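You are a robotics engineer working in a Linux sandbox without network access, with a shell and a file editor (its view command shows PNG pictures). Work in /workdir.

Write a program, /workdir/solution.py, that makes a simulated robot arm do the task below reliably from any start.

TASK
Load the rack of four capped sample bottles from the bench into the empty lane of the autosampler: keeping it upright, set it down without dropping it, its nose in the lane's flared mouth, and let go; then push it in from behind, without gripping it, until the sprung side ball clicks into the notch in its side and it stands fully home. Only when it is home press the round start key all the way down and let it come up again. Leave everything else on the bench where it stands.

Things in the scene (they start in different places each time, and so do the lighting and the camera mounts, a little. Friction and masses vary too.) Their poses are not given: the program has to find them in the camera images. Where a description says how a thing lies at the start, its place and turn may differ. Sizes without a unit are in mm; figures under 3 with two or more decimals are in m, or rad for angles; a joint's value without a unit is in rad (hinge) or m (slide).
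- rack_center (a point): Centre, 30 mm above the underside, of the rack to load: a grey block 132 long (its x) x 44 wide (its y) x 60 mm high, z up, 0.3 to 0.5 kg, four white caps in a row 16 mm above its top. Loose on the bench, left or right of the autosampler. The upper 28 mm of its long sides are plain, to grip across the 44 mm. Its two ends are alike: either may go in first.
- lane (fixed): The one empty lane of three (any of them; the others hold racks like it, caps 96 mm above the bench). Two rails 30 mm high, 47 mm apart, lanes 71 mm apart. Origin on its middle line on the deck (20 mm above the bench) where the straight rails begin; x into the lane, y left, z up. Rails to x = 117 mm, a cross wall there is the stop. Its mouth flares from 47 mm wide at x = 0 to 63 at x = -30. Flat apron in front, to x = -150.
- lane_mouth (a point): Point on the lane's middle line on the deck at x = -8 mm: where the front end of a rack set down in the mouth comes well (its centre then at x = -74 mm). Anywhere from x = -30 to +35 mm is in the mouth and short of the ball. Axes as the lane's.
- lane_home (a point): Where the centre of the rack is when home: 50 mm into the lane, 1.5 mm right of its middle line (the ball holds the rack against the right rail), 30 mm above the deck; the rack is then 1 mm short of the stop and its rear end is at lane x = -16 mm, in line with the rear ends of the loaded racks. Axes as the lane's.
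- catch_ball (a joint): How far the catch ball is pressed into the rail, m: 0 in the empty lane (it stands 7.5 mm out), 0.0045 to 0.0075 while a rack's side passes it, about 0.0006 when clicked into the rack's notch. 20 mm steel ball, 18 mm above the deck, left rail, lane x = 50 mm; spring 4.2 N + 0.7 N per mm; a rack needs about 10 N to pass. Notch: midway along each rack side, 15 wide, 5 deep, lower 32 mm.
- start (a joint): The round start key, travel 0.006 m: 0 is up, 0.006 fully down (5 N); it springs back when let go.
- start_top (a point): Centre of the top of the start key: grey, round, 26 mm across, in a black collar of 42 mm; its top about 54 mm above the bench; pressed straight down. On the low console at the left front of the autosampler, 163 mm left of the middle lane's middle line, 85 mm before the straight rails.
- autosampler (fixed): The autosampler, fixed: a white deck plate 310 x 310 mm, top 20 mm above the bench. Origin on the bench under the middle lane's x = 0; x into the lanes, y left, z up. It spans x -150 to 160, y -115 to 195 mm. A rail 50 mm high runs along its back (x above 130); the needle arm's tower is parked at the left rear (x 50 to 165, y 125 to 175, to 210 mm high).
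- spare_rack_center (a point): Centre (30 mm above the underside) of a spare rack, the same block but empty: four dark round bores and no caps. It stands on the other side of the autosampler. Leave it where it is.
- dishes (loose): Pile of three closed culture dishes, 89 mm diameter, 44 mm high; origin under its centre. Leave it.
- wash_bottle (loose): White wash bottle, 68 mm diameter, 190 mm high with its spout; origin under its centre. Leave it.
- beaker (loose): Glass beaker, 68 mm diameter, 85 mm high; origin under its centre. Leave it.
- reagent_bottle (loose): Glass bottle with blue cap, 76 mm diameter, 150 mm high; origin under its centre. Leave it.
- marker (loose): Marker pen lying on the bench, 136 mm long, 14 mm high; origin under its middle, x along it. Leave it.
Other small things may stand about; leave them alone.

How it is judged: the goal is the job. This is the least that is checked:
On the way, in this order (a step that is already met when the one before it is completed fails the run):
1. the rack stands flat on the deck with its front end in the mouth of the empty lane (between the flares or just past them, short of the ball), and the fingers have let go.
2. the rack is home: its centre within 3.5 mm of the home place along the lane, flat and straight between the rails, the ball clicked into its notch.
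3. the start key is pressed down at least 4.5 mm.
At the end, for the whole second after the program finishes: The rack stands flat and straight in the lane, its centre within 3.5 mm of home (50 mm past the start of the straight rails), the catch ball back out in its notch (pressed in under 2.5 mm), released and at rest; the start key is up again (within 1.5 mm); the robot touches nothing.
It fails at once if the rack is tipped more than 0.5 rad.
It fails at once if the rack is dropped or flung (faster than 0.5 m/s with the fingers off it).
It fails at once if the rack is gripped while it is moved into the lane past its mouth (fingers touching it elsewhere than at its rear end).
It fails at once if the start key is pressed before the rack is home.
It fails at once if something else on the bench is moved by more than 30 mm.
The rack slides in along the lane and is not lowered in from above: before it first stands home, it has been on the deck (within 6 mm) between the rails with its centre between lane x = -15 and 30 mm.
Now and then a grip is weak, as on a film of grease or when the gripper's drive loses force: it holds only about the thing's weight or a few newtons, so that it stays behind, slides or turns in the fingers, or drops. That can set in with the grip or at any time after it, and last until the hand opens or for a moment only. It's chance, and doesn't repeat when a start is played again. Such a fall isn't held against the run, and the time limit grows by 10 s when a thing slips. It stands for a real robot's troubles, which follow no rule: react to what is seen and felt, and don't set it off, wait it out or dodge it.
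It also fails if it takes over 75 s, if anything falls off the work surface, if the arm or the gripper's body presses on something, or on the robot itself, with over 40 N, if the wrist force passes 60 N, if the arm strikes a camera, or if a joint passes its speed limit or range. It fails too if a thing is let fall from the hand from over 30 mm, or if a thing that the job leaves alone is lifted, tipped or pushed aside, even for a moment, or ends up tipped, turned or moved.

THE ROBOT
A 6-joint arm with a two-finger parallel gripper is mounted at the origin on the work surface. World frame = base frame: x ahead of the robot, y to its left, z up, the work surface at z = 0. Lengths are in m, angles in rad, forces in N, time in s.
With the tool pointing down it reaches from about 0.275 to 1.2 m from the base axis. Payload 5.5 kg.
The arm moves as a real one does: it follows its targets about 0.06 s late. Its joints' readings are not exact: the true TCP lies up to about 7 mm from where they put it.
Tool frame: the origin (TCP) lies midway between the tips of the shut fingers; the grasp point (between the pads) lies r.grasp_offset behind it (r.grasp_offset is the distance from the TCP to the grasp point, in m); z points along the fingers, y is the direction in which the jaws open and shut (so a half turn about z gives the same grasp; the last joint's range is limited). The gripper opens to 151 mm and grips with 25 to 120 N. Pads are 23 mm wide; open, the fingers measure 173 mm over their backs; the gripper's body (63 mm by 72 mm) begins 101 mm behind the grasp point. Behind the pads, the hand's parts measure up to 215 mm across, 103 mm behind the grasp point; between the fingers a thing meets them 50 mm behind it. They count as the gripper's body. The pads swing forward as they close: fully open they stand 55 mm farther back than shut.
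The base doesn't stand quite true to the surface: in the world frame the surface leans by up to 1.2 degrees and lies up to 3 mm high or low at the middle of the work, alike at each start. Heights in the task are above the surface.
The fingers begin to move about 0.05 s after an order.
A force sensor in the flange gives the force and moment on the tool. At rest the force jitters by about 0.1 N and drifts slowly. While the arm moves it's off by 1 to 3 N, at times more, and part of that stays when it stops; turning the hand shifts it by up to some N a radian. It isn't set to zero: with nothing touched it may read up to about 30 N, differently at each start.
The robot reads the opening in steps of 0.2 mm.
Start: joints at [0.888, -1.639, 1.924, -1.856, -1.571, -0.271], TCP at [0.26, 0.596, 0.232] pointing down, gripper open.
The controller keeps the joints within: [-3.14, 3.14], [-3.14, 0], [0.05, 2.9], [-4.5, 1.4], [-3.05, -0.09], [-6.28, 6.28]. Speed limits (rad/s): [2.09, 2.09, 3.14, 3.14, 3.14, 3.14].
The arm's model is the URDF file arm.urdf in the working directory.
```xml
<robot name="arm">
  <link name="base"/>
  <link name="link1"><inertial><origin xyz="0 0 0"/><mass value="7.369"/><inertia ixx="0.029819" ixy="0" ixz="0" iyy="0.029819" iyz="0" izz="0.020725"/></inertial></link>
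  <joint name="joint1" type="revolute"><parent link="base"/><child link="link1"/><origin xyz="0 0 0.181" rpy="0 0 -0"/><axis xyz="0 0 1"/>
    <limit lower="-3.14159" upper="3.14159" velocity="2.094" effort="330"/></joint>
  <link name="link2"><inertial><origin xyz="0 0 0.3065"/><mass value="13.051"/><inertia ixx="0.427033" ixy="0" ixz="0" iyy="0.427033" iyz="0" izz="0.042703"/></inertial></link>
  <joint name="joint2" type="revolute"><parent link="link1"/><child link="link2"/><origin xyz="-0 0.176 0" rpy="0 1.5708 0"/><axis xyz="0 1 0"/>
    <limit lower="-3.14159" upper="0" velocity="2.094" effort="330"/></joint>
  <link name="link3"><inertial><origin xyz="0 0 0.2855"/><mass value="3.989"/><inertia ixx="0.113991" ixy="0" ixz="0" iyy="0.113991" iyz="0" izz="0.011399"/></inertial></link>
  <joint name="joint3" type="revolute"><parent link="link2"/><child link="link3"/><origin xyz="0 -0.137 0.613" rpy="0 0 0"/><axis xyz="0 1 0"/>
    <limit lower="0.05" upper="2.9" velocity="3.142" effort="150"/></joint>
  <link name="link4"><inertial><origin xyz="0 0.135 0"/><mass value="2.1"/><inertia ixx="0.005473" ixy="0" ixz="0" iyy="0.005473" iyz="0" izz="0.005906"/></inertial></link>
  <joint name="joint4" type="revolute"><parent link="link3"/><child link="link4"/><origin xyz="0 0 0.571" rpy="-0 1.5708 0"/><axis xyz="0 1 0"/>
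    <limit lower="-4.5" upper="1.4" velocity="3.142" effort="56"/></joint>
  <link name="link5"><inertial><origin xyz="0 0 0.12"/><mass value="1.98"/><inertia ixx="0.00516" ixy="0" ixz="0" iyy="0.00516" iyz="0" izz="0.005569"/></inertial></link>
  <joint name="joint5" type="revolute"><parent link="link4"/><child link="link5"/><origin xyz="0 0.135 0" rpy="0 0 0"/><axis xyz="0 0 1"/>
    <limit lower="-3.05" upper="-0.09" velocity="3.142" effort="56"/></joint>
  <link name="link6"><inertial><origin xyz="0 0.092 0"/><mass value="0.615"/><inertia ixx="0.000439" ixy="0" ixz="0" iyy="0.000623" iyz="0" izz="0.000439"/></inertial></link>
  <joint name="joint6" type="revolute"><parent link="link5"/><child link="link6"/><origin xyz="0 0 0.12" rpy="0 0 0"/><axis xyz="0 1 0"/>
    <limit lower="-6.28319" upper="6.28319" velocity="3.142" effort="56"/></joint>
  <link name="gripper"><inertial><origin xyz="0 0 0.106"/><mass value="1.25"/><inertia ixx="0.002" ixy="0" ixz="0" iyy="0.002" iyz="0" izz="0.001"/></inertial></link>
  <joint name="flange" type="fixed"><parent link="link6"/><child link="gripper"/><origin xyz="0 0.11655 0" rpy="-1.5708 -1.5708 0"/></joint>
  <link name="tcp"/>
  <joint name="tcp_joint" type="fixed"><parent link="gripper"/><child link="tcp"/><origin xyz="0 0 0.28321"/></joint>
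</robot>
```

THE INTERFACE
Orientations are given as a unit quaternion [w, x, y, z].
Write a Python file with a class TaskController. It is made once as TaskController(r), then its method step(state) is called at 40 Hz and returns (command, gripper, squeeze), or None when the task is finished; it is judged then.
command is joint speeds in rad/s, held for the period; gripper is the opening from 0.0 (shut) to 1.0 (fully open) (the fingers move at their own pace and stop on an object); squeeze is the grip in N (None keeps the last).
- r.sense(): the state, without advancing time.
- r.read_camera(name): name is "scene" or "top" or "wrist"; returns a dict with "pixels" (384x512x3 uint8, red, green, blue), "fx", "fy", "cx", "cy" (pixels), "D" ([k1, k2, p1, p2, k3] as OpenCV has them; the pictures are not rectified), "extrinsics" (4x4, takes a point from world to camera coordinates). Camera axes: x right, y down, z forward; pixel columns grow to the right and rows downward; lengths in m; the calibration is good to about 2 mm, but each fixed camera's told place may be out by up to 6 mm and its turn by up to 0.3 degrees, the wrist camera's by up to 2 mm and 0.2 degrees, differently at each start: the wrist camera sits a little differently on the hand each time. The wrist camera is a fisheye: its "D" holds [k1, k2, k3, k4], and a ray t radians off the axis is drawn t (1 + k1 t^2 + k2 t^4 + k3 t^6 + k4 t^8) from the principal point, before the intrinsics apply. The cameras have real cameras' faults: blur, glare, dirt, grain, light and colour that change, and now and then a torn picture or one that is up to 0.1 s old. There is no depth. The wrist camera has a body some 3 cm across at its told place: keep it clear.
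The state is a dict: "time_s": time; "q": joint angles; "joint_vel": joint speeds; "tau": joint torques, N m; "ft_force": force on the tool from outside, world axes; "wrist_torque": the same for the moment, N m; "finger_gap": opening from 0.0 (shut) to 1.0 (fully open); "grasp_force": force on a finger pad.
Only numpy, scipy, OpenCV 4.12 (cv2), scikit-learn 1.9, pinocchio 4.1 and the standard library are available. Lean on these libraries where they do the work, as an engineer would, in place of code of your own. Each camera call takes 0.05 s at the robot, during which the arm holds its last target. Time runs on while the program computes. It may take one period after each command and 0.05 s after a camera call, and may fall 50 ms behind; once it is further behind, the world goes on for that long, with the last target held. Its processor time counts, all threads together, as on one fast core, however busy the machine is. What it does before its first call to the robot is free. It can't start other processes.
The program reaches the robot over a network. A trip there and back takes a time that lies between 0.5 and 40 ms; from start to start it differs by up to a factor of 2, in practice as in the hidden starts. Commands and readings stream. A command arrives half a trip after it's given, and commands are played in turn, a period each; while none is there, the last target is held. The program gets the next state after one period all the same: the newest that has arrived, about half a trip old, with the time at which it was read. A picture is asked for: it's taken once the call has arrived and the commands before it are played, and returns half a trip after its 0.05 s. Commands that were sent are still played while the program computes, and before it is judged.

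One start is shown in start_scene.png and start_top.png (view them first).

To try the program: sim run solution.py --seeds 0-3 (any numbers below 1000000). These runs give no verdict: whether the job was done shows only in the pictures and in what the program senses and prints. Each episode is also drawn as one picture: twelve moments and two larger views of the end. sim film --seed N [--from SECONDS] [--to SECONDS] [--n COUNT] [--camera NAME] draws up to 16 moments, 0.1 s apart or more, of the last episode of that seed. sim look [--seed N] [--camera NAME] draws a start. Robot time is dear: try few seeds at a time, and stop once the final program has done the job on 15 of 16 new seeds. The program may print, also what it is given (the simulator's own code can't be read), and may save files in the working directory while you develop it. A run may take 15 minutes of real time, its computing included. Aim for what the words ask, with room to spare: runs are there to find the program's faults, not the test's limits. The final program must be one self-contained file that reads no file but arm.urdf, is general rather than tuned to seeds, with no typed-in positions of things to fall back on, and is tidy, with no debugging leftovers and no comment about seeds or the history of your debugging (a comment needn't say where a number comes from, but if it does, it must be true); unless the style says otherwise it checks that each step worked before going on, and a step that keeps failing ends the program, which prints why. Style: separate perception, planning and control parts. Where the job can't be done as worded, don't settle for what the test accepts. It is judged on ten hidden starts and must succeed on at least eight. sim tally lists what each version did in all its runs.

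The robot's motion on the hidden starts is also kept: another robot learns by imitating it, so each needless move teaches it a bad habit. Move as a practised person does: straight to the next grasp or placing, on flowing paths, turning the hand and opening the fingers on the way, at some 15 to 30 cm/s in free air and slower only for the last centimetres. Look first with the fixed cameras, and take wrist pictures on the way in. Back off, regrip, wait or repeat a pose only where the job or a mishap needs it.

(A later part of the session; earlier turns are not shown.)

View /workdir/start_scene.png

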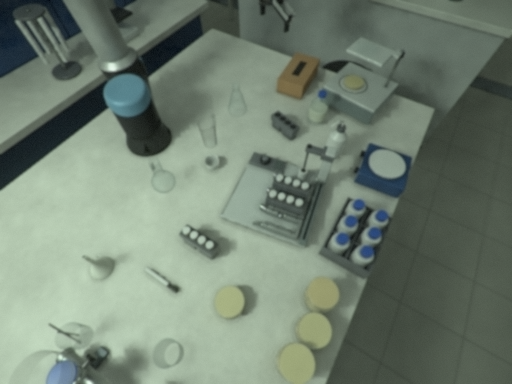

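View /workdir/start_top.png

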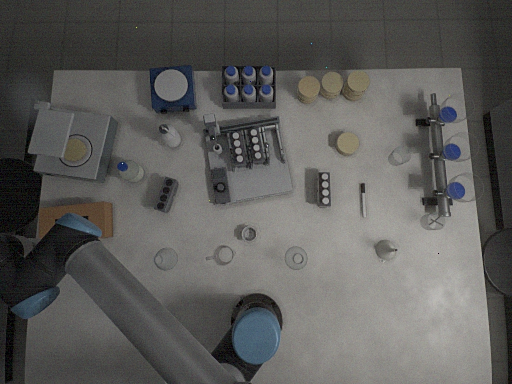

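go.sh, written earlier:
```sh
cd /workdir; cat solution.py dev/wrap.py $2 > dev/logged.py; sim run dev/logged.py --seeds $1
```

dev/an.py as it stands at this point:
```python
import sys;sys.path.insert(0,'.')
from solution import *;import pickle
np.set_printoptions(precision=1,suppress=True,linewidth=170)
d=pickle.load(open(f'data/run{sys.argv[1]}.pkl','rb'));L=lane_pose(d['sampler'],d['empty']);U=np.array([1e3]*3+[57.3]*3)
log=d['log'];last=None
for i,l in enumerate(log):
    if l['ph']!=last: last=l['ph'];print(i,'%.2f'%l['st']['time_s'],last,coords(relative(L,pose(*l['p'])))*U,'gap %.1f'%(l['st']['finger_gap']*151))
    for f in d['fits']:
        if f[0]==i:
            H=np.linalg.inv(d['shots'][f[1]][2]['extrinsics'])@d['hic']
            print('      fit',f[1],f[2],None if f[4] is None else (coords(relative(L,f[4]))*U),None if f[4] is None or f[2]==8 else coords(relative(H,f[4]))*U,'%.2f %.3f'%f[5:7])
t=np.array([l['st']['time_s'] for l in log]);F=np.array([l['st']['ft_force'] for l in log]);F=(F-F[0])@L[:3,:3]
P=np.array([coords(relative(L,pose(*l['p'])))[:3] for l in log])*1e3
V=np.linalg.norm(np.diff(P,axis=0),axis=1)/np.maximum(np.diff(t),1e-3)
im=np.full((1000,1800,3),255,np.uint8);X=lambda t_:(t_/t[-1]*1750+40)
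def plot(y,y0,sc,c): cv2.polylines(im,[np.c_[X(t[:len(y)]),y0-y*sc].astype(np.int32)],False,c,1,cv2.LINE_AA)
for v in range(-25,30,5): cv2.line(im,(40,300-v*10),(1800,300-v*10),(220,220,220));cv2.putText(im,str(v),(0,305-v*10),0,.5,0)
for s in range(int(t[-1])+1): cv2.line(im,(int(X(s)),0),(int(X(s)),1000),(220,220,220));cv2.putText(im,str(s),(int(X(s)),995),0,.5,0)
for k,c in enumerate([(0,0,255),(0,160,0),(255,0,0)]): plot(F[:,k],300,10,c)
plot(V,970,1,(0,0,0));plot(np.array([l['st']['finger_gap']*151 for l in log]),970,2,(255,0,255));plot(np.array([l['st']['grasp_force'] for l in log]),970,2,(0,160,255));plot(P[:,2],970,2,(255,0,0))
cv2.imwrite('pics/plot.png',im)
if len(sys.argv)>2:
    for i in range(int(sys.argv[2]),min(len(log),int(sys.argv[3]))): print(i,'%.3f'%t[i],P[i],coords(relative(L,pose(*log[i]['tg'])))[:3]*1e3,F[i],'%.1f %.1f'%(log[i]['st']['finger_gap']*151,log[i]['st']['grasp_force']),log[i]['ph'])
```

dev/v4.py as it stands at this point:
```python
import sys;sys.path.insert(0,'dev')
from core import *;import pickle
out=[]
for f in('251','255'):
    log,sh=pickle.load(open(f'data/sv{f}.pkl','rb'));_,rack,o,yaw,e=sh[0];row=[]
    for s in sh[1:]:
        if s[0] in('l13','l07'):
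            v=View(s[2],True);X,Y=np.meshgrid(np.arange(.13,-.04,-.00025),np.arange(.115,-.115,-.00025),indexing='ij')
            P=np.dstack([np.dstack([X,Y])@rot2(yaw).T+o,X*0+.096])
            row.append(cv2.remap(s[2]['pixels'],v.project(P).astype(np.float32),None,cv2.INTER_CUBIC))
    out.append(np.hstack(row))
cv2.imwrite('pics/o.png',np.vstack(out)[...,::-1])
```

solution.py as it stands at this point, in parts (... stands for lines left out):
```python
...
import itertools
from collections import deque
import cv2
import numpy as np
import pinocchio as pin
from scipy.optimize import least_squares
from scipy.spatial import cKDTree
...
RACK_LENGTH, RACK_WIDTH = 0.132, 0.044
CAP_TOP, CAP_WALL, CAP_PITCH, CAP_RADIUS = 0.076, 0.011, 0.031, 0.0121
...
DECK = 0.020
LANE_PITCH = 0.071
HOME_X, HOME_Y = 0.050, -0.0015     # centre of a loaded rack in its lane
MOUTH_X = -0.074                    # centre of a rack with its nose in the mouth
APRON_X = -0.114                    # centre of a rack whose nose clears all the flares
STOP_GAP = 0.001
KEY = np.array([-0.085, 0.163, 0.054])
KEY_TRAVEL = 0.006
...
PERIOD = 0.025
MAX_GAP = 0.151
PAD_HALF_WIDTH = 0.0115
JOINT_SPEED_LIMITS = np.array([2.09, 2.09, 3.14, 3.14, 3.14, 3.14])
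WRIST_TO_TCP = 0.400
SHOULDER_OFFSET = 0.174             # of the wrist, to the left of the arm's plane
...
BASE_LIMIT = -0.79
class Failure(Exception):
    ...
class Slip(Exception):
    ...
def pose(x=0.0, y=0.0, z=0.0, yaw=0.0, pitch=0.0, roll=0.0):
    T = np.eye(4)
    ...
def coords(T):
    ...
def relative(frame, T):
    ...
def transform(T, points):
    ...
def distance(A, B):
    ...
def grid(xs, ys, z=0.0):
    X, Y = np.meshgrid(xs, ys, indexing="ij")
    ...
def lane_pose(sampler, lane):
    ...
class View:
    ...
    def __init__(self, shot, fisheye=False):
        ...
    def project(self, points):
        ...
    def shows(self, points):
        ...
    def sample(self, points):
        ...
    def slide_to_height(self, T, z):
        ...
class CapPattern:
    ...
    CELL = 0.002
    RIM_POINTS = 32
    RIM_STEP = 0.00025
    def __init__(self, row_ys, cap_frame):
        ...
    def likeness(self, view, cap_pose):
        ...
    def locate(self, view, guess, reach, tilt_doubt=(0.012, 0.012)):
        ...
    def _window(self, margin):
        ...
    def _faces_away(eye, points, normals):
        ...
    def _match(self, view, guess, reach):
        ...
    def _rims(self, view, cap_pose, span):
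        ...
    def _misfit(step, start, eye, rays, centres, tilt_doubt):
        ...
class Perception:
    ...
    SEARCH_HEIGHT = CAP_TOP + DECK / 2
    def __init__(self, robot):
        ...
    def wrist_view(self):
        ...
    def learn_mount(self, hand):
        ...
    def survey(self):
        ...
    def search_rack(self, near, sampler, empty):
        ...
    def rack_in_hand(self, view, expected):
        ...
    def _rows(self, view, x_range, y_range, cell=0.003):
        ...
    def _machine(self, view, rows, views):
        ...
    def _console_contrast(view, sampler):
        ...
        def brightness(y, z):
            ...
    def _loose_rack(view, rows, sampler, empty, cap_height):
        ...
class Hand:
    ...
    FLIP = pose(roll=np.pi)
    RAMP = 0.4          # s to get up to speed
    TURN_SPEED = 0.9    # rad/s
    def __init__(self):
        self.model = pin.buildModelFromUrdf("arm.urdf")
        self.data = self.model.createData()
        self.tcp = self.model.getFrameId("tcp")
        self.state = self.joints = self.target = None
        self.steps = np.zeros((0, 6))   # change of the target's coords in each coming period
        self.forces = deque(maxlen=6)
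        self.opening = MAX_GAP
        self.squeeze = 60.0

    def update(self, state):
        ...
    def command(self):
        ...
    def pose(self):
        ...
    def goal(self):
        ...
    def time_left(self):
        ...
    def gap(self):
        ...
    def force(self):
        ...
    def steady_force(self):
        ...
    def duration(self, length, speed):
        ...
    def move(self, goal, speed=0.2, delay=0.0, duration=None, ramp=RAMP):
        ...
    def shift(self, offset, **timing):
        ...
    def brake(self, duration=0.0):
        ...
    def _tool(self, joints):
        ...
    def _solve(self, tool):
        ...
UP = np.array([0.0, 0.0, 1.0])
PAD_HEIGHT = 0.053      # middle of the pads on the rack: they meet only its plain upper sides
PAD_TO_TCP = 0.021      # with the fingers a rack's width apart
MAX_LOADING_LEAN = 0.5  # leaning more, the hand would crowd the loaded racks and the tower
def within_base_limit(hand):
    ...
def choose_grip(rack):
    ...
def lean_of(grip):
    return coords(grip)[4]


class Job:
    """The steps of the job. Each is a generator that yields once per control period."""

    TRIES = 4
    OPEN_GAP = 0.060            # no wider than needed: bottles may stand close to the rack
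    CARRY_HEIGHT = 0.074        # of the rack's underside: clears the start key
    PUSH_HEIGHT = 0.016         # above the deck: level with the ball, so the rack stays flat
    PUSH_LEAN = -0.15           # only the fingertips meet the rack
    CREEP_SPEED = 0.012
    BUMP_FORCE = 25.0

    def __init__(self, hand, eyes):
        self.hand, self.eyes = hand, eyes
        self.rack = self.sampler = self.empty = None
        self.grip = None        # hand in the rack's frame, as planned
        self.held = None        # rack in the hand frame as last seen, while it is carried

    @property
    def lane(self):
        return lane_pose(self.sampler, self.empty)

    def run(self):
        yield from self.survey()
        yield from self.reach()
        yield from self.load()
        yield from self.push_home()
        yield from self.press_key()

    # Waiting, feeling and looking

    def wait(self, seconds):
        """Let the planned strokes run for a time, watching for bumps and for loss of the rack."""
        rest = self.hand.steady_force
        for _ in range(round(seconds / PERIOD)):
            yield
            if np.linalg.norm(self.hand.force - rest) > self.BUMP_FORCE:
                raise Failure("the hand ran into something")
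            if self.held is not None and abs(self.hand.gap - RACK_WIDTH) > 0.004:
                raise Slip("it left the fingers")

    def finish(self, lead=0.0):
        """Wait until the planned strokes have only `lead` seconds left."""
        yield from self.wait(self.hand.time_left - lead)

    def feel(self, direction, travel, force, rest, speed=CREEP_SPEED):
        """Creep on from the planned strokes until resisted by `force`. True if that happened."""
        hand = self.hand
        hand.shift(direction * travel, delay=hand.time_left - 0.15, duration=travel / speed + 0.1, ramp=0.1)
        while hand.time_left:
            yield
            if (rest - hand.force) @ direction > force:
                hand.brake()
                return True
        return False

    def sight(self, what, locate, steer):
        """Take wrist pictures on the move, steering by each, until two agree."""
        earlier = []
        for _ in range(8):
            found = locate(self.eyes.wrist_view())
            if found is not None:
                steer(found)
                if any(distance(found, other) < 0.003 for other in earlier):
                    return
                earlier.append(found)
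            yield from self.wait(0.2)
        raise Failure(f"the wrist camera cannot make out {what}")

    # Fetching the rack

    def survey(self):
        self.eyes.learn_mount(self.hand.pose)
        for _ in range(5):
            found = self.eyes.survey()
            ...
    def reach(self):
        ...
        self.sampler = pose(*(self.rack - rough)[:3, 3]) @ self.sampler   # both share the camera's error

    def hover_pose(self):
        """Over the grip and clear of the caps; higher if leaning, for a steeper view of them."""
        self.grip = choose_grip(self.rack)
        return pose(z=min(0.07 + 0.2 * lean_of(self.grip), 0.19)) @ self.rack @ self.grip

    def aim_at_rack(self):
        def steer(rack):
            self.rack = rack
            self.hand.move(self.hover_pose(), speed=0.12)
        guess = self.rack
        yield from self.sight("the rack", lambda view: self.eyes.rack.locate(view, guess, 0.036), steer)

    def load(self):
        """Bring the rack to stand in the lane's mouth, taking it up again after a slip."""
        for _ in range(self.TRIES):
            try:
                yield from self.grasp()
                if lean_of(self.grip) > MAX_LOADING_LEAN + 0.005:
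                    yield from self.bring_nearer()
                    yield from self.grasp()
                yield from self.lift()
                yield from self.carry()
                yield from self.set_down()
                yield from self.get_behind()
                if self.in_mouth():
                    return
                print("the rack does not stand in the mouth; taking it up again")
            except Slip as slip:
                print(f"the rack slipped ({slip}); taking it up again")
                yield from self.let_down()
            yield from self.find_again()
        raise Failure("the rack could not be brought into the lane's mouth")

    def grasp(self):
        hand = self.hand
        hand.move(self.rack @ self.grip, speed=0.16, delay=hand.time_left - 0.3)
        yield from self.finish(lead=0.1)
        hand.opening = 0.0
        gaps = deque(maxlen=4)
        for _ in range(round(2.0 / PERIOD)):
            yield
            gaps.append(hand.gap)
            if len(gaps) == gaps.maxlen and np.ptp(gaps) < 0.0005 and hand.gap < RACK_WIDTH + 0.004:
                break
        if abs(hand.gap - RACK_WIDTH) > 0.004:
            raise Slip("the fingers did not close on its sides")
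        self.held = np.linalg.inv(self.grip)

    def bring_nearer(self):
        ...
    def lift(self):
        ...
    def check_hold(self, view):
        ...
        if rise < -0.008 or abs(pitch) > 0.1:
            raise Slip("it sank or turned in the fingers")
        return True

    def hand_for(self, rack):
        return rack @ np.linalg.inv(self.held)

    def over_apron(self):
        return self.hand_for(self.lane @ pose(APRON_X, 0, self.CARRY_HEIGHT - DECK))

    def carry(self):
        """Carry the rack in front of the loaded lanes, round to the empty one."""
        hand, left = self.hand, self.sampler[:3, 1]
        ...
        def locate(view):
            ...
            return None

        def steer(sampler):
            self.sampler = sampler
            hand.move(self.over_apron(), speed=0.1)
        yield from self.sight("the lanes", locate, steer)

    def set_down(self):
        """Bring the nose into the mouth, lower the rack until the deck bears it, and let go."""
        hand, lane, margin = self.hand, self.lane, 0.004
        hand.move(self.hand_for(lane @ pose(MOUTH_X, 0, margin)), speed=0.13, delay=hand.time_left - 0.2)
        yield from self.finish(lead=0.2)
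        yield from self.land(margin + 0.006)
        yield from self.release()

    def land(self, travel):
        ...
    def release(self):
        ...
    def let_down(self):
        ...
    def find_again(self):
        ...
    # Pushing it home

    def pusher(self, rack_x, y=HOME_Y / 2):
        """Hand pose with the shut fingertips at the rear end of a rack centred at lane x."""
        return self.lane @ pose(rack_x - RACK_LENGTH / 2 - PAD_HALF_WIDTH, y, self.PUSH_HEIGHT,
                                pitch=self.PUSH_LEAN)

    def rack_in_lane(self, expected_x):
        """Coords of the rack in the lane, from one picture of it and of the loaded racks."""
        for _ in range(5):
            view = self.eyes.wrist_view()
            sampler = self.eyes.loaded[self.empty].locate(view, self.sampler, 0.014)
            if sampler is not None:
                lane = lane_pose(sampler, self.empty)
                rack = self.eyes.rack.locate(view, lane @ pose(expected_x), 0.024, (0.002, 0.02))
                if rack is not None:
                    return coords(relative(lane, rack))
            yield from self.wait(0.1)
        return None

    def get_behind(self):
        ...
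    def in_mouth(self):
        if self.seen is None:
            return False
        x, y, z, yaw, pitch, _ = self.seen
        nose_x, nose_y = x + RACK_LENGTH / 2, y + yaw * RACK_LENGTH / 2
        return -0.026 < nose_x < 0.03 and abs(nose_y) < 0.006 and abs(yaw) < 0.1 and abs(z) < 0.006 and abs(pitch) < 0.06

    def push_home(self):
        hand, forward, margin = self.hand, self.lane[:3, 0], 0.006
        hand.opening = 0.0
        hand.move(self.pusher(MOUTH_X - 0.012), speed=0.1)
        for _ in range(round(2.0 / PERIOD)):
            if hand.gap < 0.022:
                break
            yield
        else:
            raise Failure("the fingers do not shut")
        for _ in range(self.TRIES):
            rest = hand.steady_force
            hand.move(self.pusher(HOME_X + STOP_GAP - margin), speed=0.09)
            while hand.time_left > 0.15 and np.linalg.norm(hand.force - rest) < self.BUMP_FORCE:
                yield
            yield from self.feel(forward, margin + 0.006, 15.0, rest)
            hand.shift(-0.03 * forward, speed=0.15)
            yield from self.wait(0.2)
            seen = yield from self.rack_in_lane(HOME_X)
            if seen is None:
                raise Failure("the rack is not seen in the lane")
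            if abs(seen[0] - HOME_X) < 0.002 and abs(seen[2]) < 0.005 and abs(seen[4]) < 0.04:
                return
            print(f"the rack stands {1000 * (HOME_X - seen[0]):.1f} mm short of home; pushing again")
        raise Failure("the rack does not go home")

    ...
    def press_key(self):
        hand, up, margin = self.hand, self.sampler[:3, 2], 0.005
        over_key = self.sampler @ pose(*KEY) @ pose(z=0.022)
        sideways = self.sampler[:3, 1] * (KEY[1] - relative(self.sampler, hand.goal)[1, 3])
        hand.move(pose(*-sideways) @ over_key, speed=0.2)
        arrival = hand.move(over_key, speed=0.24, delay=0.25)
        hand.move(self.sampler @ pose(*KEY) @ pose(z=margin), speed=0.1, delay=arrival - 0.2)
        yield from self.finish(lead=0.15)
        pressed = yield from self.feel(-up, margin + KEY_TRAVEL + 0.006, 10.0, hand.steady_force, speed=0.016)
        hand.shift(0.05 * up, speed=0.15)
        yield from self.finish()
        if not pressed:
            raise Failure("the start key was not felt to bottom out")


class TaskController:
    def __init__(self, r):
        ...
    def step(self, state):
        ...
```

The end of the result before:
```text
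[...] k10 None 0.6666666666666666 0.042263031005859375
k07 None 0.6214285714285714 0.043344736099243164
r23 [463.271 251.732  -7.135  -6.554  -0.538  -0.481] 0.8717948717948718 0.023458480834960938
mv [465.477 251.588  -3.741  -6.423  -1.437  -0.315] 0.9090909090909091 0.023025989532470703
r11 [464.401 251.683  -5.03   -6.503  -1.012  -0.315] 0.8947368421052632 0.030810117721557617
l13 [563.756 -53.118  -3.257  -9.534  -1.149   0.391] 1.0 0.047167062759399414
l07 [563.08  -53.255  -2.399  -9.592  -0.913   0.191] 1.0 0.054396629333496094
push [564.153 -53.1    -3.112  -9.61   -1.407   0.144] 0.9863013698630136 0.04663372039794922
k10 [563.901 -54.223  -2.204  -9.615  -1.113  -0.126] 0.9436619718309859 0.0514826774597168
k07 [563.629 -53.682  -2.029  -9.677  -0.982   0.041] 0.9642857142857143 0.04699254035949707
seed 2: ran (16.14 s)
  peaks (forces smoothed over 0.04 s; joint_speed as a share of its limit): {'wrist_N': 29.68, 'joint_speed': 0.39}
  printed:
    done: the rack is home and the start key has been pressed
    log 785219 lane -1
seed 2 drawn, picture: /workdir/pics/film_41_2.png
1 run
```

```bash
cd /workdir; python3 dev/an.py 785219; sim tally | tail -2
```

View /workdir/pics/plot.png

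View /workdir/pics/film_41_2.png

```text
0 0.00 reach/finish/wait [-408.5  660.7  207.5   76.2   -0.2   -0.5] gap 151.1
76 2.06 reach/aim_at_rack/sight/wait [-144.4  363.1  142.3    2.2   -0.5    0. ] gap 60.1
      fit 3 4 [-146.7  357.4  -27.     3.5   -1.4    0.2] [  -4.    -5.7 -167.7    1.2   -0.8    0.2] 0.91 0.042
      fit 4 4 [-144.6  356.   -31.1    3.9   -3.    -0.4] [  -1.5   -5.4 -136.2    1.2   -2.1   -0.5] 0.87 0.024
92 2.57 load/grasp/finish/wait [-147.5  356.3   75.     3.7   -2.5   -0.3] gap 60.1
      fit 5 4 [-146.6  357.5  -27.     3.4   -1.6    0.1] [  -3.5    1.6 -102.    -0.3    0.9    0.4] 0.90 0.036
122 3.38 load/grasp [-147.8  357.2    7.3    3.4   -1.5    0.1] gap 60.1
133 3.65 load/lift/wait [-147.   357.5    5.3    3.4   -1.6    0.2] gap 42.0
146 3.98 load/carry/finish/wait [-148.4  357.    20.2    3.4   -1.5    0.1] gap 42.0
      fit 6 4 [-146.   356.2  -11.4    3.4   -2.3    0.1] [  1.6  -1.  -31.6  -0.   -0.9  -0. ] 0.84 0.044
205 5.50 load/carry/sight/wait [-109.4   63.9   78.3    0.2    0.4    0.1] gap 42.0
      fit 7 4 [-110.3   62.8   45.     0.1    0.6    0.1] [ -0.6  -1.1 -33.2  -0.1   0.3  -0. ] 0.86 0.032
      fit 7 8 [  0.5  69.9 -22.2  -0.1  -0.3   0.1] None 0.86 0.052
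213 5.76 load/set_down/finish/wait [-110.9   19.    80.     0.1    0.1    0.1] gap 42.0
      fit 8 4 [-110.    18.    48.1    0.    -0.4    0.1] [  0.9  -1.1 -31.9  -0.1  -0.5  -0. ] 0.83 0.056
      fit 8 8 [ -0.  71. -20.   0.   0.   0.] None 0.74 0.068
241 6.51 load/set_down/land/feel [-80.4   1.2  42.2   0.1   0.5   0. ] gap 42.0
265 7.11 load/set_down/release [-74.9   1.2  30.2   0.1   0.5   0. ] gap 42.0
270 7.23 load/get_behind/finish/wait [-74.6   1.1  29.8   0.1   0.5   0. ] gap 52.4
299 7.96 push_home [-160.5    1.2   29.7    0.    -7.9    0. ] gap 60.1
      fit 9 8 [  3.2  75.1 -25.7   0.3  -2.1   0.6] None 0.92 0.056
      fit 9 4 [-73.5   1.   -9.9  -0.3  -2.8   0.6] [ 80.8  -0.2 -51.1  -0.3   5.1   0.5] 0.93 0.032
380 10.03 push_home/feel [-34.9  -0.9  16.   -0.   -8.6  -0. ] gap 0.0
416 10.93 push_home/wait [-23.5  -0.8  15.8  -0.   -8.5  -0. ] gap 0.0
424 11.13 press_key/finish/wait [-25.6  -0.8  16.   -0.   -8.6  -0. ] gap 0.0
      fit 10 8 [  2.8  74.2 -24.8   0.2  -1.7   0.5] None 1.00 0.064
      fit 10 4 [52.5  1.3 -3.5  0.2 -1.5  0.4] [ 74.7   2.1 -31.    0.2   7.1   0.5] 1.00 0.040
496 12.99 press_key/feel [-85.  234.   43.7   0.   -0.    0. ] gap -0.0
541 14.12 press_key/finish/wait [-84.7 234.   22.8   0.   -0.   -0. ] gap 0.0
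570 14.84  [-84.7 234.   72.2   0.   -0.    0. ] gap 0.0
version 5, dev/logged.py: 1 runs, on seeds 2; peak wrist force 30 N, highest fall 0 mm, largest shift of a thing to be left alone 0 mm
The program as it stands hasn't run.
```

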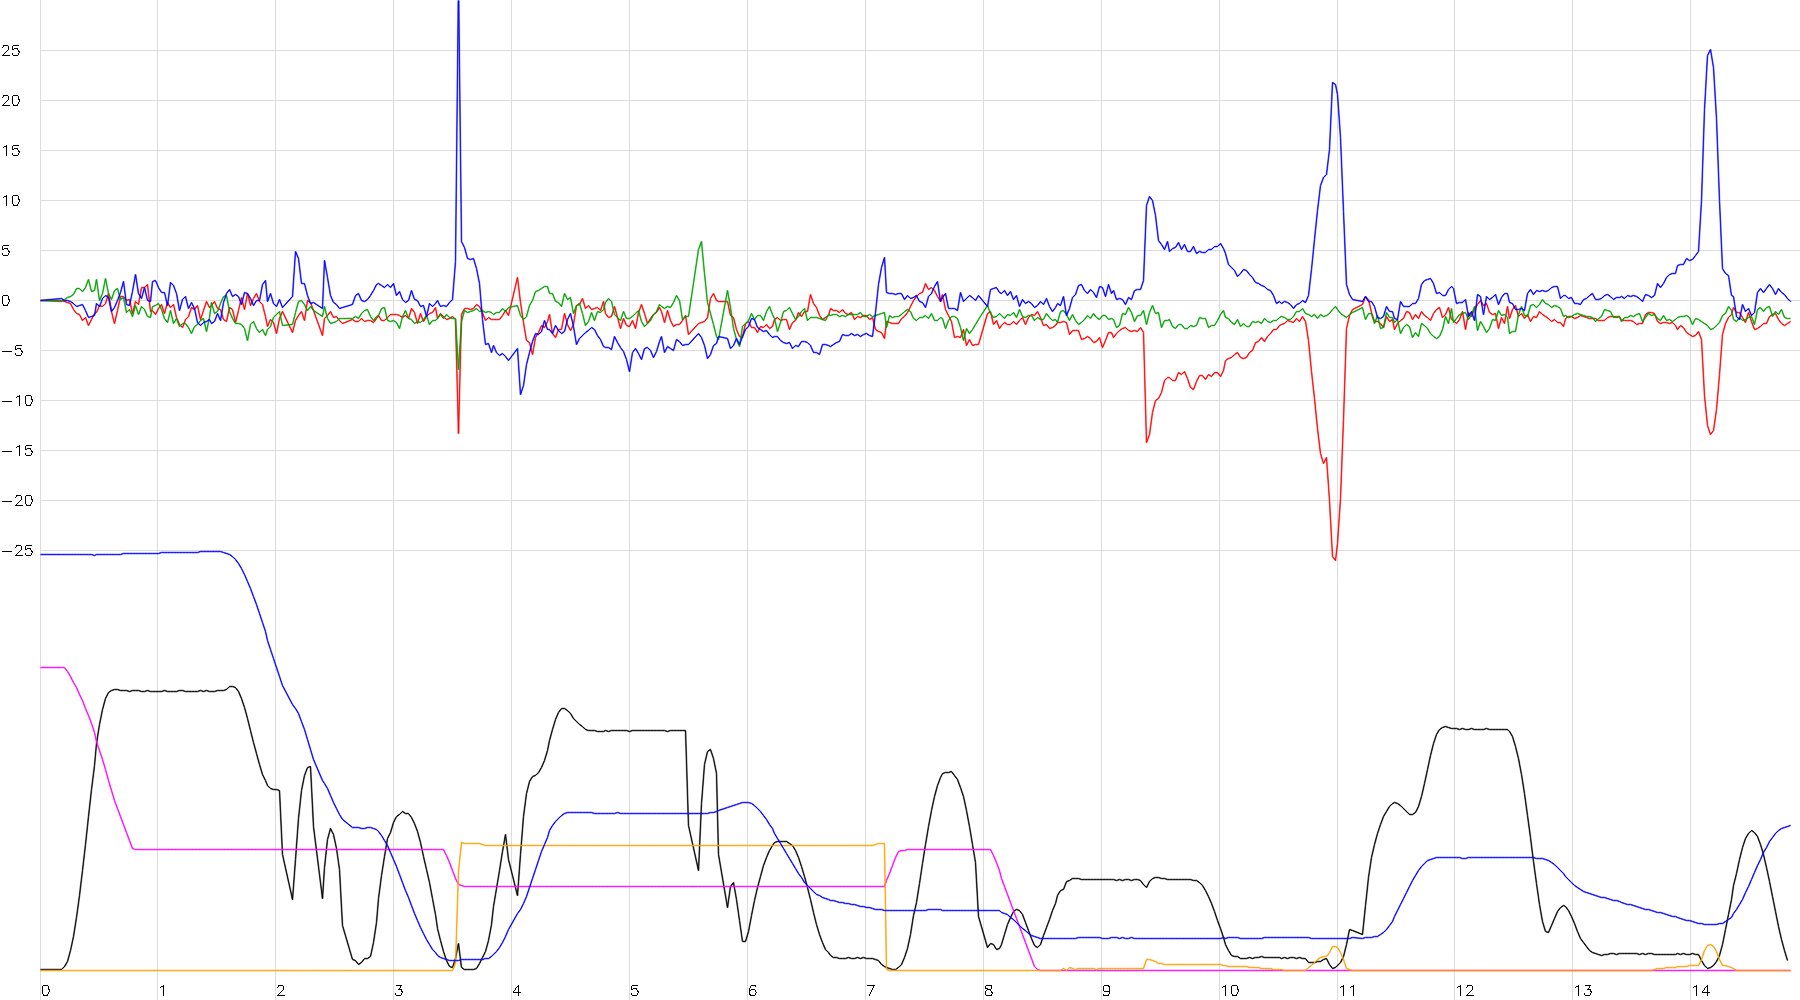

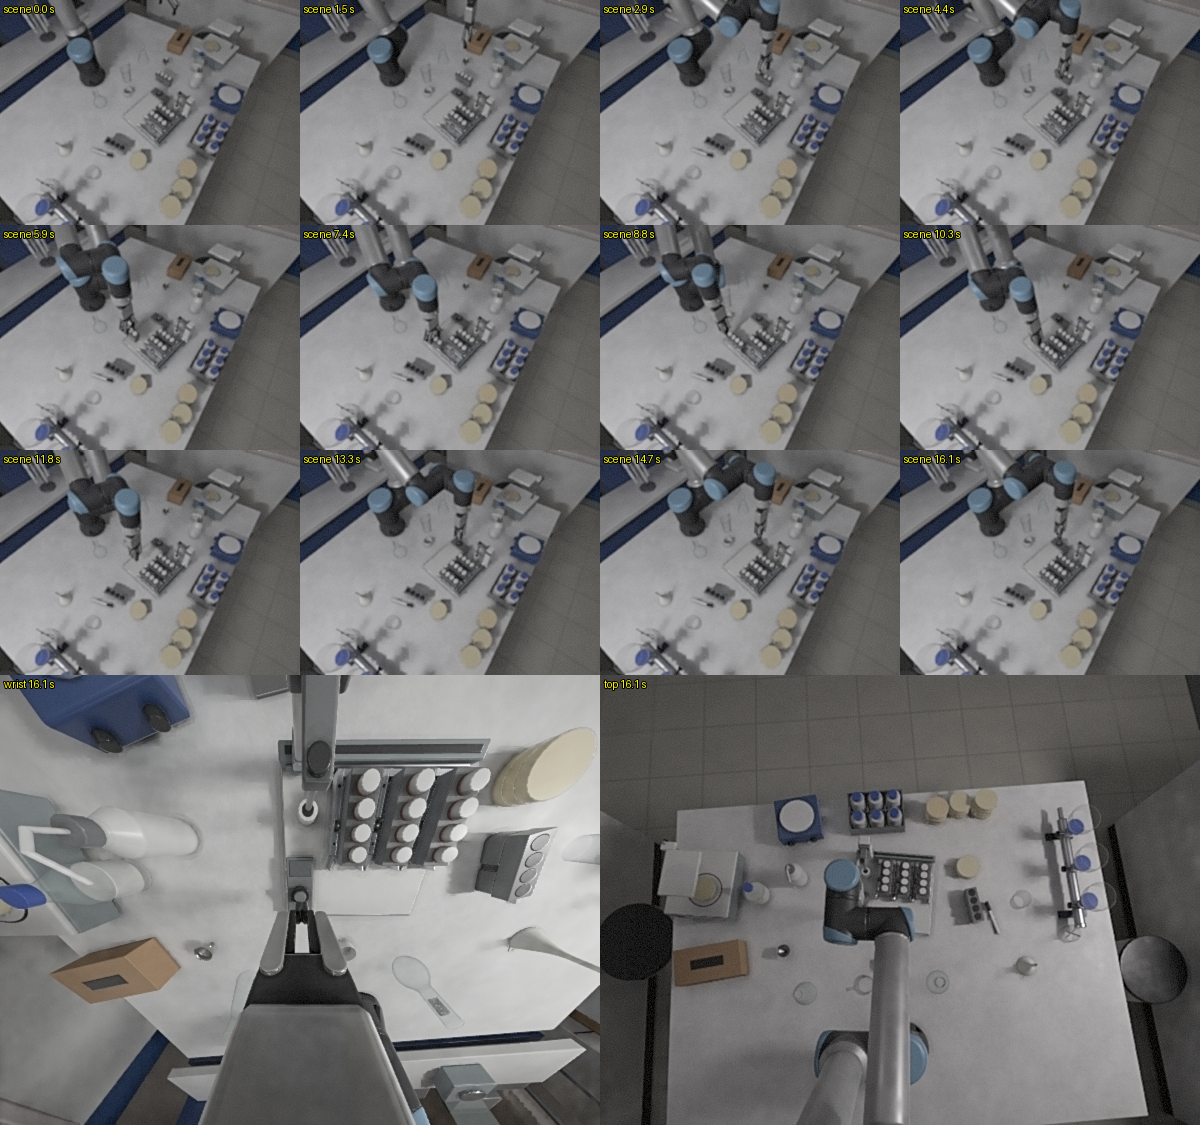

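```bash
cd /workdir; cat > dev/ov.py <<'E'
import sys;sys.path.insert(0,'.')
from solution import *;import pickle
np.set_printoptions(precision=1,suppress=True,linewidth=170)
d=pickle.load(open(f'data/run{sys.argv[1]}.pkl','rb'));P=Perception(None);U=np.array([1e3]*3+[57.3]*3);ims=[];h=Hand()
for k,(i,n,sh) in enumerate(d['shots']):
    if n!='wrist' or k==0: continue
    v=View(sh,True);im=cv2.resize(np.clip(sh['pixels']*(240/np.percentile(sh['pixels'],99)),0,255).astype(np.uint8),None,fx=1.3,fy=1.3,interpolation=cv2.INTER_CUBIC)
    H=v.camera@d['hic'];l=d['log']
    print(k,'hand',coords(H)*U,'vs state',(H[:3,3]-l[i]['p'][:3])*1e3,'vs target',(H[:3,3]-l[i-1]['tg'][:3])*1e3)
    for f in d['fits']:
        if f[1]!=k: continue
        p=P.rack if f[2]==4 else P.loaded[d['empty']]
        T=f[4] if f[4] is not None else f[3]
        print('    ',f[2],None if f[4] is None else coords(T@p.cap_frame)*U,'%.2f'%f[5])
        for u in v.project(transform(T@p.cap_frame,p.caps[p.owners]+CAP_RADIUS*p.normals))[::2]: cv2.circle(im,tuple(np.round((u+.5)*1.3-.5).astype(int)),0,(255,0,0) if f[4] is None else (0,255,0))
    cv2.putText(im,str(k),(5,25),0,.8,(255,255,0),2);ims.append(im)
if len(sys.argv)>2: ims=ims[int(sys.argv[2]):]
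ims=ims[:12];ims+=[ims[0]*0]*(-len(ims)%3)
cv2.imwrite('pics/o.png',np.vstack([np.hstack(ims[i:i+3]) for i in range(0,len(ims),3)])[...,::-1])
E
python3 dev/ov.py 785219
```

View /workdir/pics/o.png

```text
3 hand [468.9 257.4 163.1  -7.6  -0.    0. ] vs state [-0.   0.  -1.5] vs target [ 0.1 -0.1  7.3]
     4 [463.  252.1  71.3  -6.4  -0.8   0.2] 0.91
4 hand [467.3 255.6 127.5  -7.1  -0.3   0.1] vs state [-0.  0. -0.] vs target [1.7 1.5 9.6]
     4 [462.8 251.5  67.2  -5.9  -2.5  -0.5] 0.87
5 hand [464.2 251.2  97.4  -6.1  -1.9  -0.3] vs state [-0.  0. -0.] vs target [-0.4  0.3  3.1]
     4 [462.9 252.3  71.3  -6.4  -1.    0.1] 0.90
6 hand [462.8 252.1  42.5  -6.4  -0.9   0.1] vs state [ 0.  0. -0.] vs target [-0.8 -0.2 -8.3]
     4 [462.4 251.1  86.9  -6.5  -1.8   0.1] 0.84
7 hand [451.8 -43.4 100.6  -9.6   0.9   0. ] vs state [-0.  0. -0.] vs target [ 1.7 11.7 -0.3]
     4 [452.  -44.5 143.4  -9.7   1.2   0. ] 0.86
     8 [609.5 -66.4  95.  -10.    0.2   0.1] 0.86
8 hand [442.7 -87.4 102.4  -9.7   0.6   0.1] vs state [-0.  0. -0.] vs target [ 2.3  8.2 -1.8]
     4 [443.3 -88.6 146.5  -9.8   0.2   0. ] 0.83
     8 [609.8 -65.   96.8  -9.8   0.5  -0.1] 0.74
9 hand [390.3 -96.4  52.6  -9.8  -7.3  -0.1] vs state [-0.  0. -0.] vs target [ 3.8 -0.5 -0.2]
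     8 [610.  -61.7  92.9  -9.5  -1.5   0.5] 0.92
     4 [ 472.6 -111.6   88.1  -10.2   -2.2    0.5] 0.93
10 hand [ 522.3 -121.3   37.7   -9.8   -8.1   -0.1] vs state [-0.4  0.1  0. ] vs target [ 2.7 -0.5  0. ]
     8 [610.2 -62.5  93.4  -9.7  -1.2   0.4] 1.00
     4 [ 598.5 -132.9   93.4   -9.6   -1.     0.4] 1.00
```

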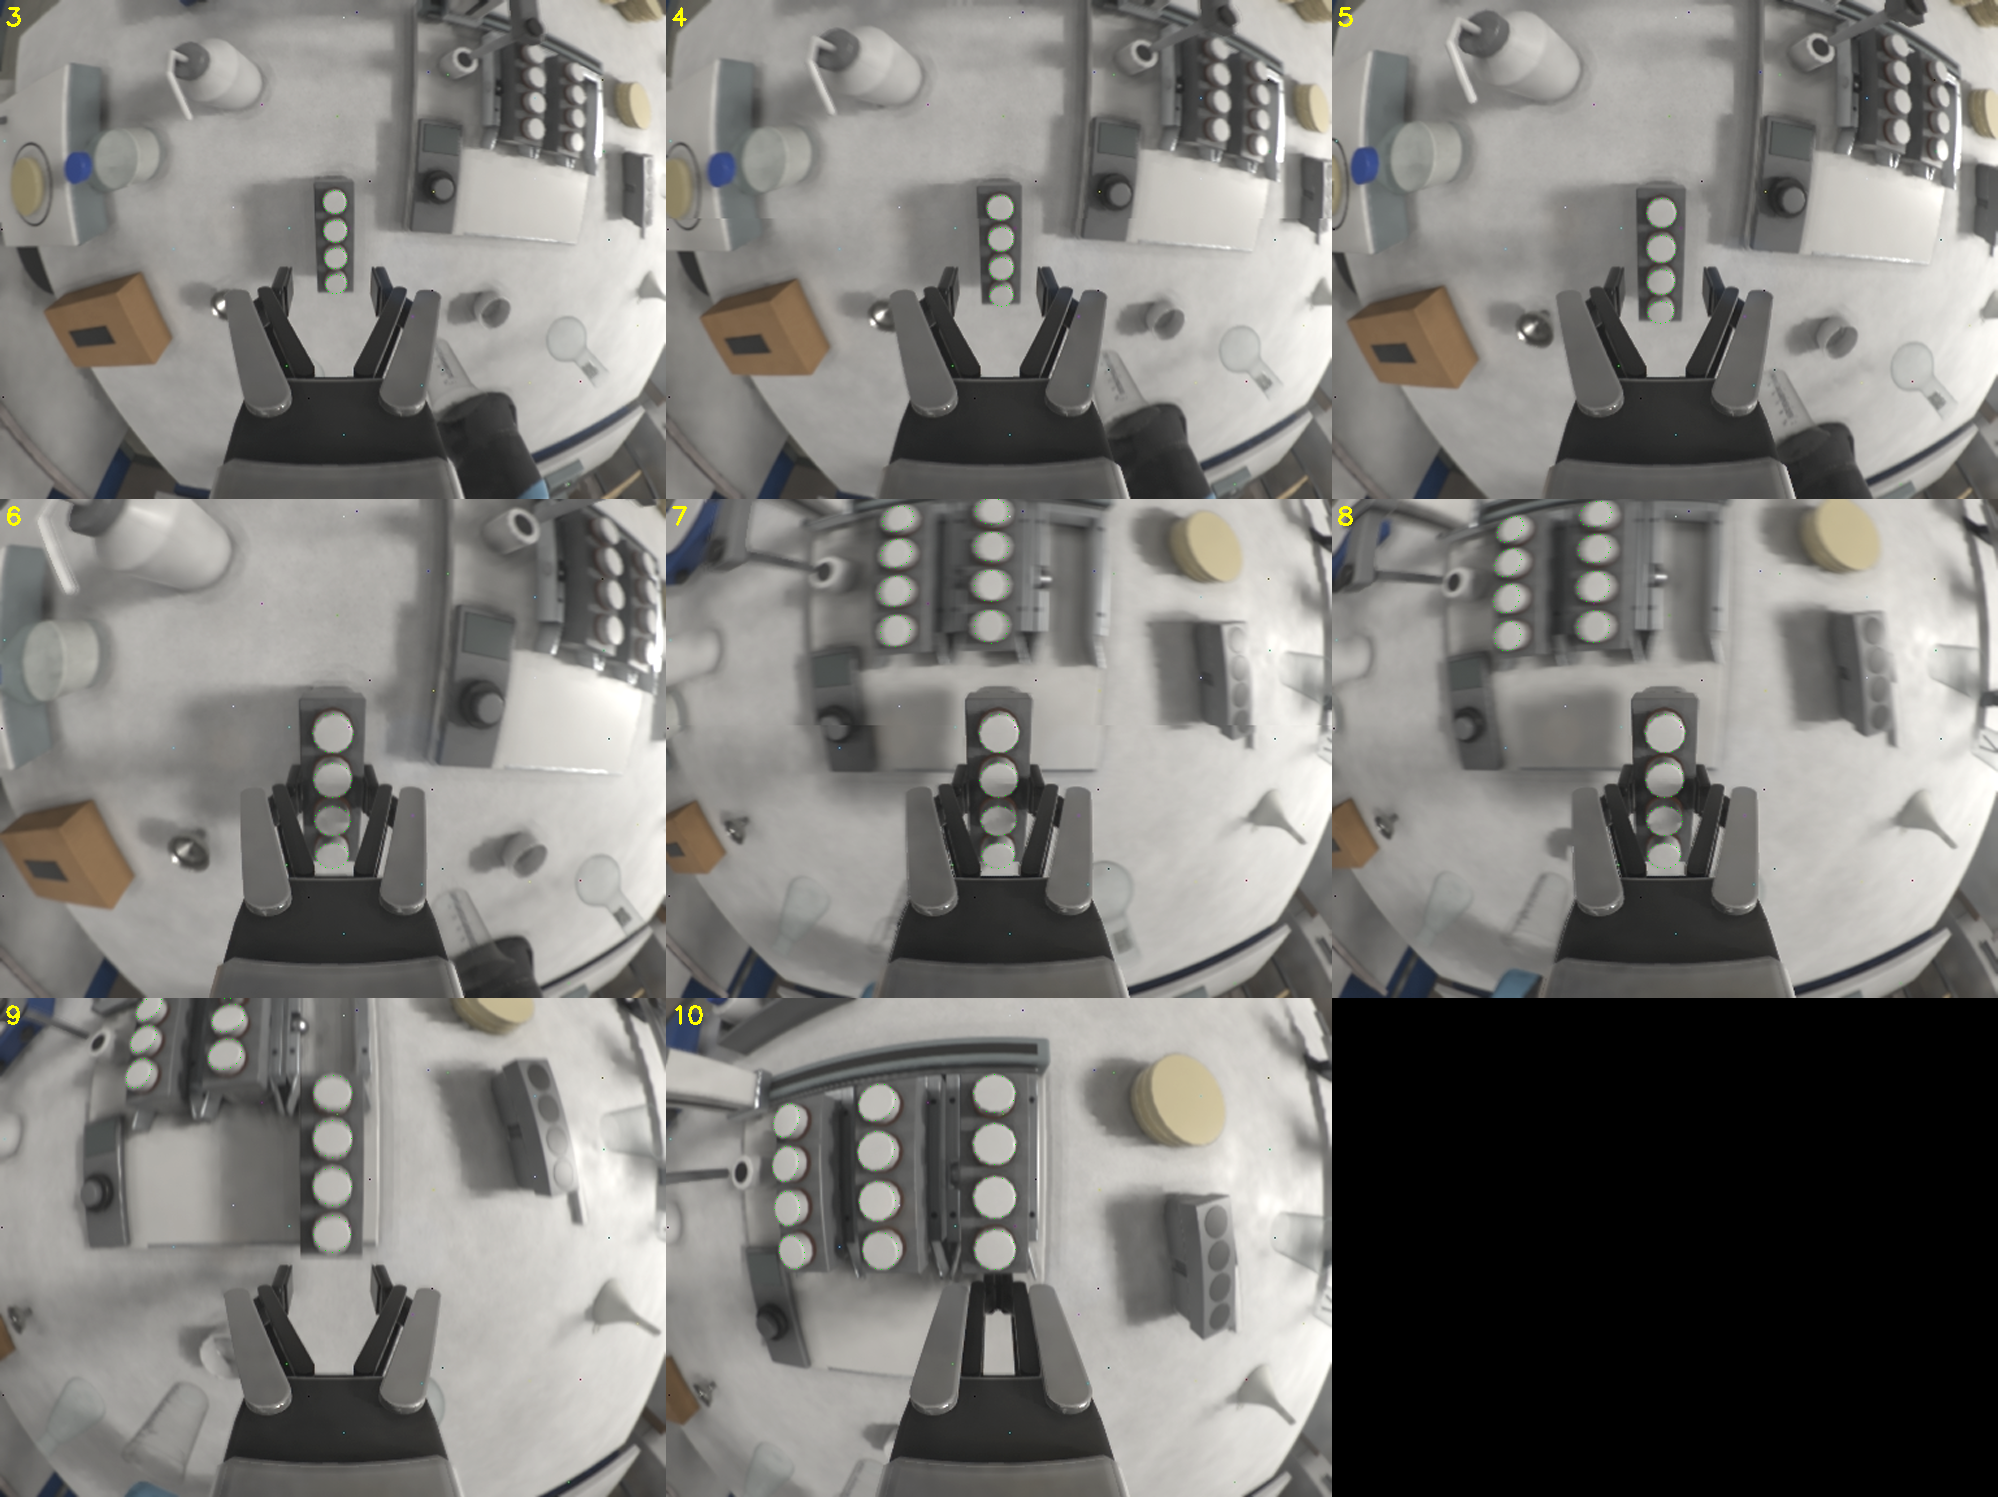

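```bash
cd /workdir; cat > dev/edlib.py <<'E'
s=open('solution.py').read()
def rep(a,b):
    global s
    assert s.count(a)==1,(s.count(a),a);s=s.replace(a,b)
def block(a,b,new):
    global s
    i=s.index(a);j=s.index(b,i);s=s[:i]+new+s[j:]
def save(): open('solution.py','w').write(s)
E
cat > dev/ed2.py <<'E'
from edlib import *
block('    def sight(self','    # Fetching the rack','''    def sight(self, what, locate, steer, tolerance):
        """Take wrist pictures on the move, steering by them, until two agree. Returns the pose."""
        earlier = []
        for _ in range(8):
            found = locate(self.eyes.wrist_view())
            if found is not None:
                caps = found @ pose(z=CAP_TOP)
                if any(distance(caps, other) < tolerance for other in earlier):
                    return found
                earlier.append(caps)
                steer(found)
            yield from self.wait(0.175)
        raise Failure(f"the wrist camera cannot make out {what}")

''')
block('    def aim_at_rack','    def load(','''    def aim_at_rack(self):
        guess = self.rack

        def locate(view):
            return self.eyes.rack.locate(view, guess, 0.036, tilt_doubt=(0.002, 0.008))

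        def steer(rack):
            self.rack = rack
            self.hand.move(self.hover_pose(), speed=0.15)
        self.rack = yield from self.sight("the rack", locate, steer, 0.005)

''')
rep('''        hand.move(self.rack @ self.grip, speed=0.16, delay=hand.time_left - 0.3)
''','''        self.grip = choose_grip(self.rack)
        hand.move(self.rack @ self.grip, speed=0.16, delay=hand.time_left - 0.4)
''')
block('    def over_apron','    def set_down','''    def over_mouth(self, height):
        return self.hand_for(self.lane @ pose(MOUTH_X, 0, height))

    def carry(self):
        """Carry the rack in front of the loaded lanes and round to the mouth of the empty one."""
        hand, left, speed = self.hand, self.sampler[:3, 1], 0.24
        corner = self.hand_for(self.lane @ pose(APRON_X, 0, self.CARRY_HEIGHT - DECK))
        way = (corner - hand.goal)[:3, 3]
        sideways, along = way @ left, way @ self.sampler[:3, 0]
        crossing, lining_up = hand.duration(abs(sideways), speed), hand.duration(abs(along), speed)
        # The rack must be in line with the apron before it comes abreast of the autosampler.
        room = abs(relative(self.sampler, self.rack)[1, 3] - 0.04) - 0.185
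        free_time = max(room, 0.0) / speed + hand.RAMP
        hand.move(pose(*(-sideways * left)) @ corner, duration=max(lining_up, min(free_time, crossing)))
        hand.move(corner, duration=crossing, delay=lining_up - free_time if along < -0.02 else 0.0)
        hand.move(self.over_mouth(0.046), speed=0.2, delay=hand.time_left - 0.35)
        yield from self.finish(lead=0.15)

    def aim_at_lane(self):
        guess, misses = self.sampler, itertools.count(1)

        def locate(view):
            if self.check_hold(view):
                return self.eyes.loaded[self.empty].locate(view, guess, 0.016)
            if next(misses) > 2:
                raise Slip("it is not seen between the fingers")
            return None

        def steer(sampler):
            self.sampler = sampler
            self.hand.move(self.over_mouth(0.036), speed=0.1)
        self.sampler = yield from self.sight("the lanes", locate, steer, 0.003)

''')
rep('''                yield from self.carry()
''','''                yield from self.carry()
                yield from self.aim_at_lane()
''')
rep('''        hand, lane, margin = self.hand, self.lane, 0.004
        hand.move(self.hand_for(lane @ pose(MOUTH_X, 0, margin)), speed=0.13, delay=hand.time_left - 0.2)
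''','''        hand, margin = self.hand, 0.004
        hand.move(self.over_mouth(margin), speed=0.13, delay=hand.time_left - 0.3)
''')
rep("Bring the nose into the mouth, lower the rack until the deck bears it, and let go.","Lower the rack, nose between the flares, until the deck bears it, and let go.")
rep("if self.in_mouth():","if (yield from self.stands_in_mouth()):")
block('    def rack_in_lane','    def push_home','''    def rack_in_lane(self, view, expected_x):
        """Coords of the rack in the lane, measured at the level of the caps, or None."""
        rack = self.eyes.rack.locate(view, self.lane @ pose(expected_x), 0.024, (0.002, 0.02))
        caps = pose(z=CAP_TOP)
        return None if rack is None else coords(relative(self.lane @ caps, rack @ caps))

    def get_behind(self):
        """Draw the open fingers back along the rack."""
        hand = self.hand
        _, y, z = relative(self.lane, hand.goal)[:3, 3]
        hand.move(pose(z=z - self.PUSH_HEIGHT) @ self.pusher(MOUTH_X - 0.014, y), speed=0.2)
        yield from self.finish(lead=0.15)

    def stands_in_mouth(self):
        for _ in range(3):
            seen = self.rack_in_lane(self.eyes.wrist_view(), MOUTH_X)
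            if seen is not None:
                x, y, z, yaw, pitch, _ = seen
                nose_x, nose_y = x + RACK_LENGTH / 2, y + yaw * RACK_LENGTH / 2
                if (-0.026 < nose_x < 0.03 and abs(nose_y) < 0.007 and abs(yaw) < 0.1
                        and abs(z) < 0.007 and abs(pitch) < 0.07):
                    return True
            yield from self.wait(0.1)
        return False

    def shortfall(self):
        """How far the rack stands behind the loaded racks, all seen in one picture."""
        for _ in range(5):
            view = self.eyes.wrist_view()
            sampler = self.eyes.loaded[self.empty].locate(view, self.sampler, 0.014)
            if sampler is not None:
                self.sampler = sampler
                seen = self.rack_in_lane(view, HOME_X)
                if seen is not None and abs(seen[2]) < 0.005 and abs(seen[4]) < 0.05:
                    return HOME_X - seen[0]
            yield from self.wait(0.1)
        raise Failure("the rack is not seen standing flat at the end of the lane")

''')
block('''            seen = yield from self.rack_in_lane(HOME_X)''','''        raise Failure("the rack does not go home")''','''            short = yield from self.shortfall()
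            if abs(short) < 0.002:
                return
            print(f"the rack stands {1000 * short:.1f} mm short of home; pushing again")
''')
rep("self.squeeze = 60.0","self.squeeze = 40.0")
rep("hand.move(self.pusher(MOUTH_X - 0.012), speed=0.1)","hand.move(self.pusher(MOUTH_X - 0.014), speed=0.1)")
rep("10.0, hand.steady_force, speed=0.016","9.0, hand.steady_force, speed=0.016")
save()
E
PYTHONPATH=dev python3 dev/ed2.py; sh dev/go.sh 0-1; sim tally | tail -2
```

```text
seed 0: ran (6.63 s)
  peaks (forces smoothed over 0.04 s; joint_speed as a share of its limit): {'wrist_N': 7.97, 'joint_speed': 0.3}
  printed:
    giving up: the wrist camera cannot make out the rack
    log 862241 lane -1
seed 1: ran (6.32 s)
  peaks (forces smoothed over 0.04 s; joint_speed as a share of its limit): {'wrist_N': 6.82, 'joint_speed': 0.35}
  printed:
    giving up: the wrist camera cannot make out the rack
    log 561565 lane 0
seed 0 drawn, picture: /workdir/pics/film_43_0.png
seed 1 drawn, picture: /workdir/pics/film_43_1.png
2 run
version 6, dev/logged.py: 2 runs, on seeds 0-1; peak wrist force 8 N, highest fall 0 mm, largest shift of a thing to be left alone 0 mm
The program as it stands hasn't run.
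```

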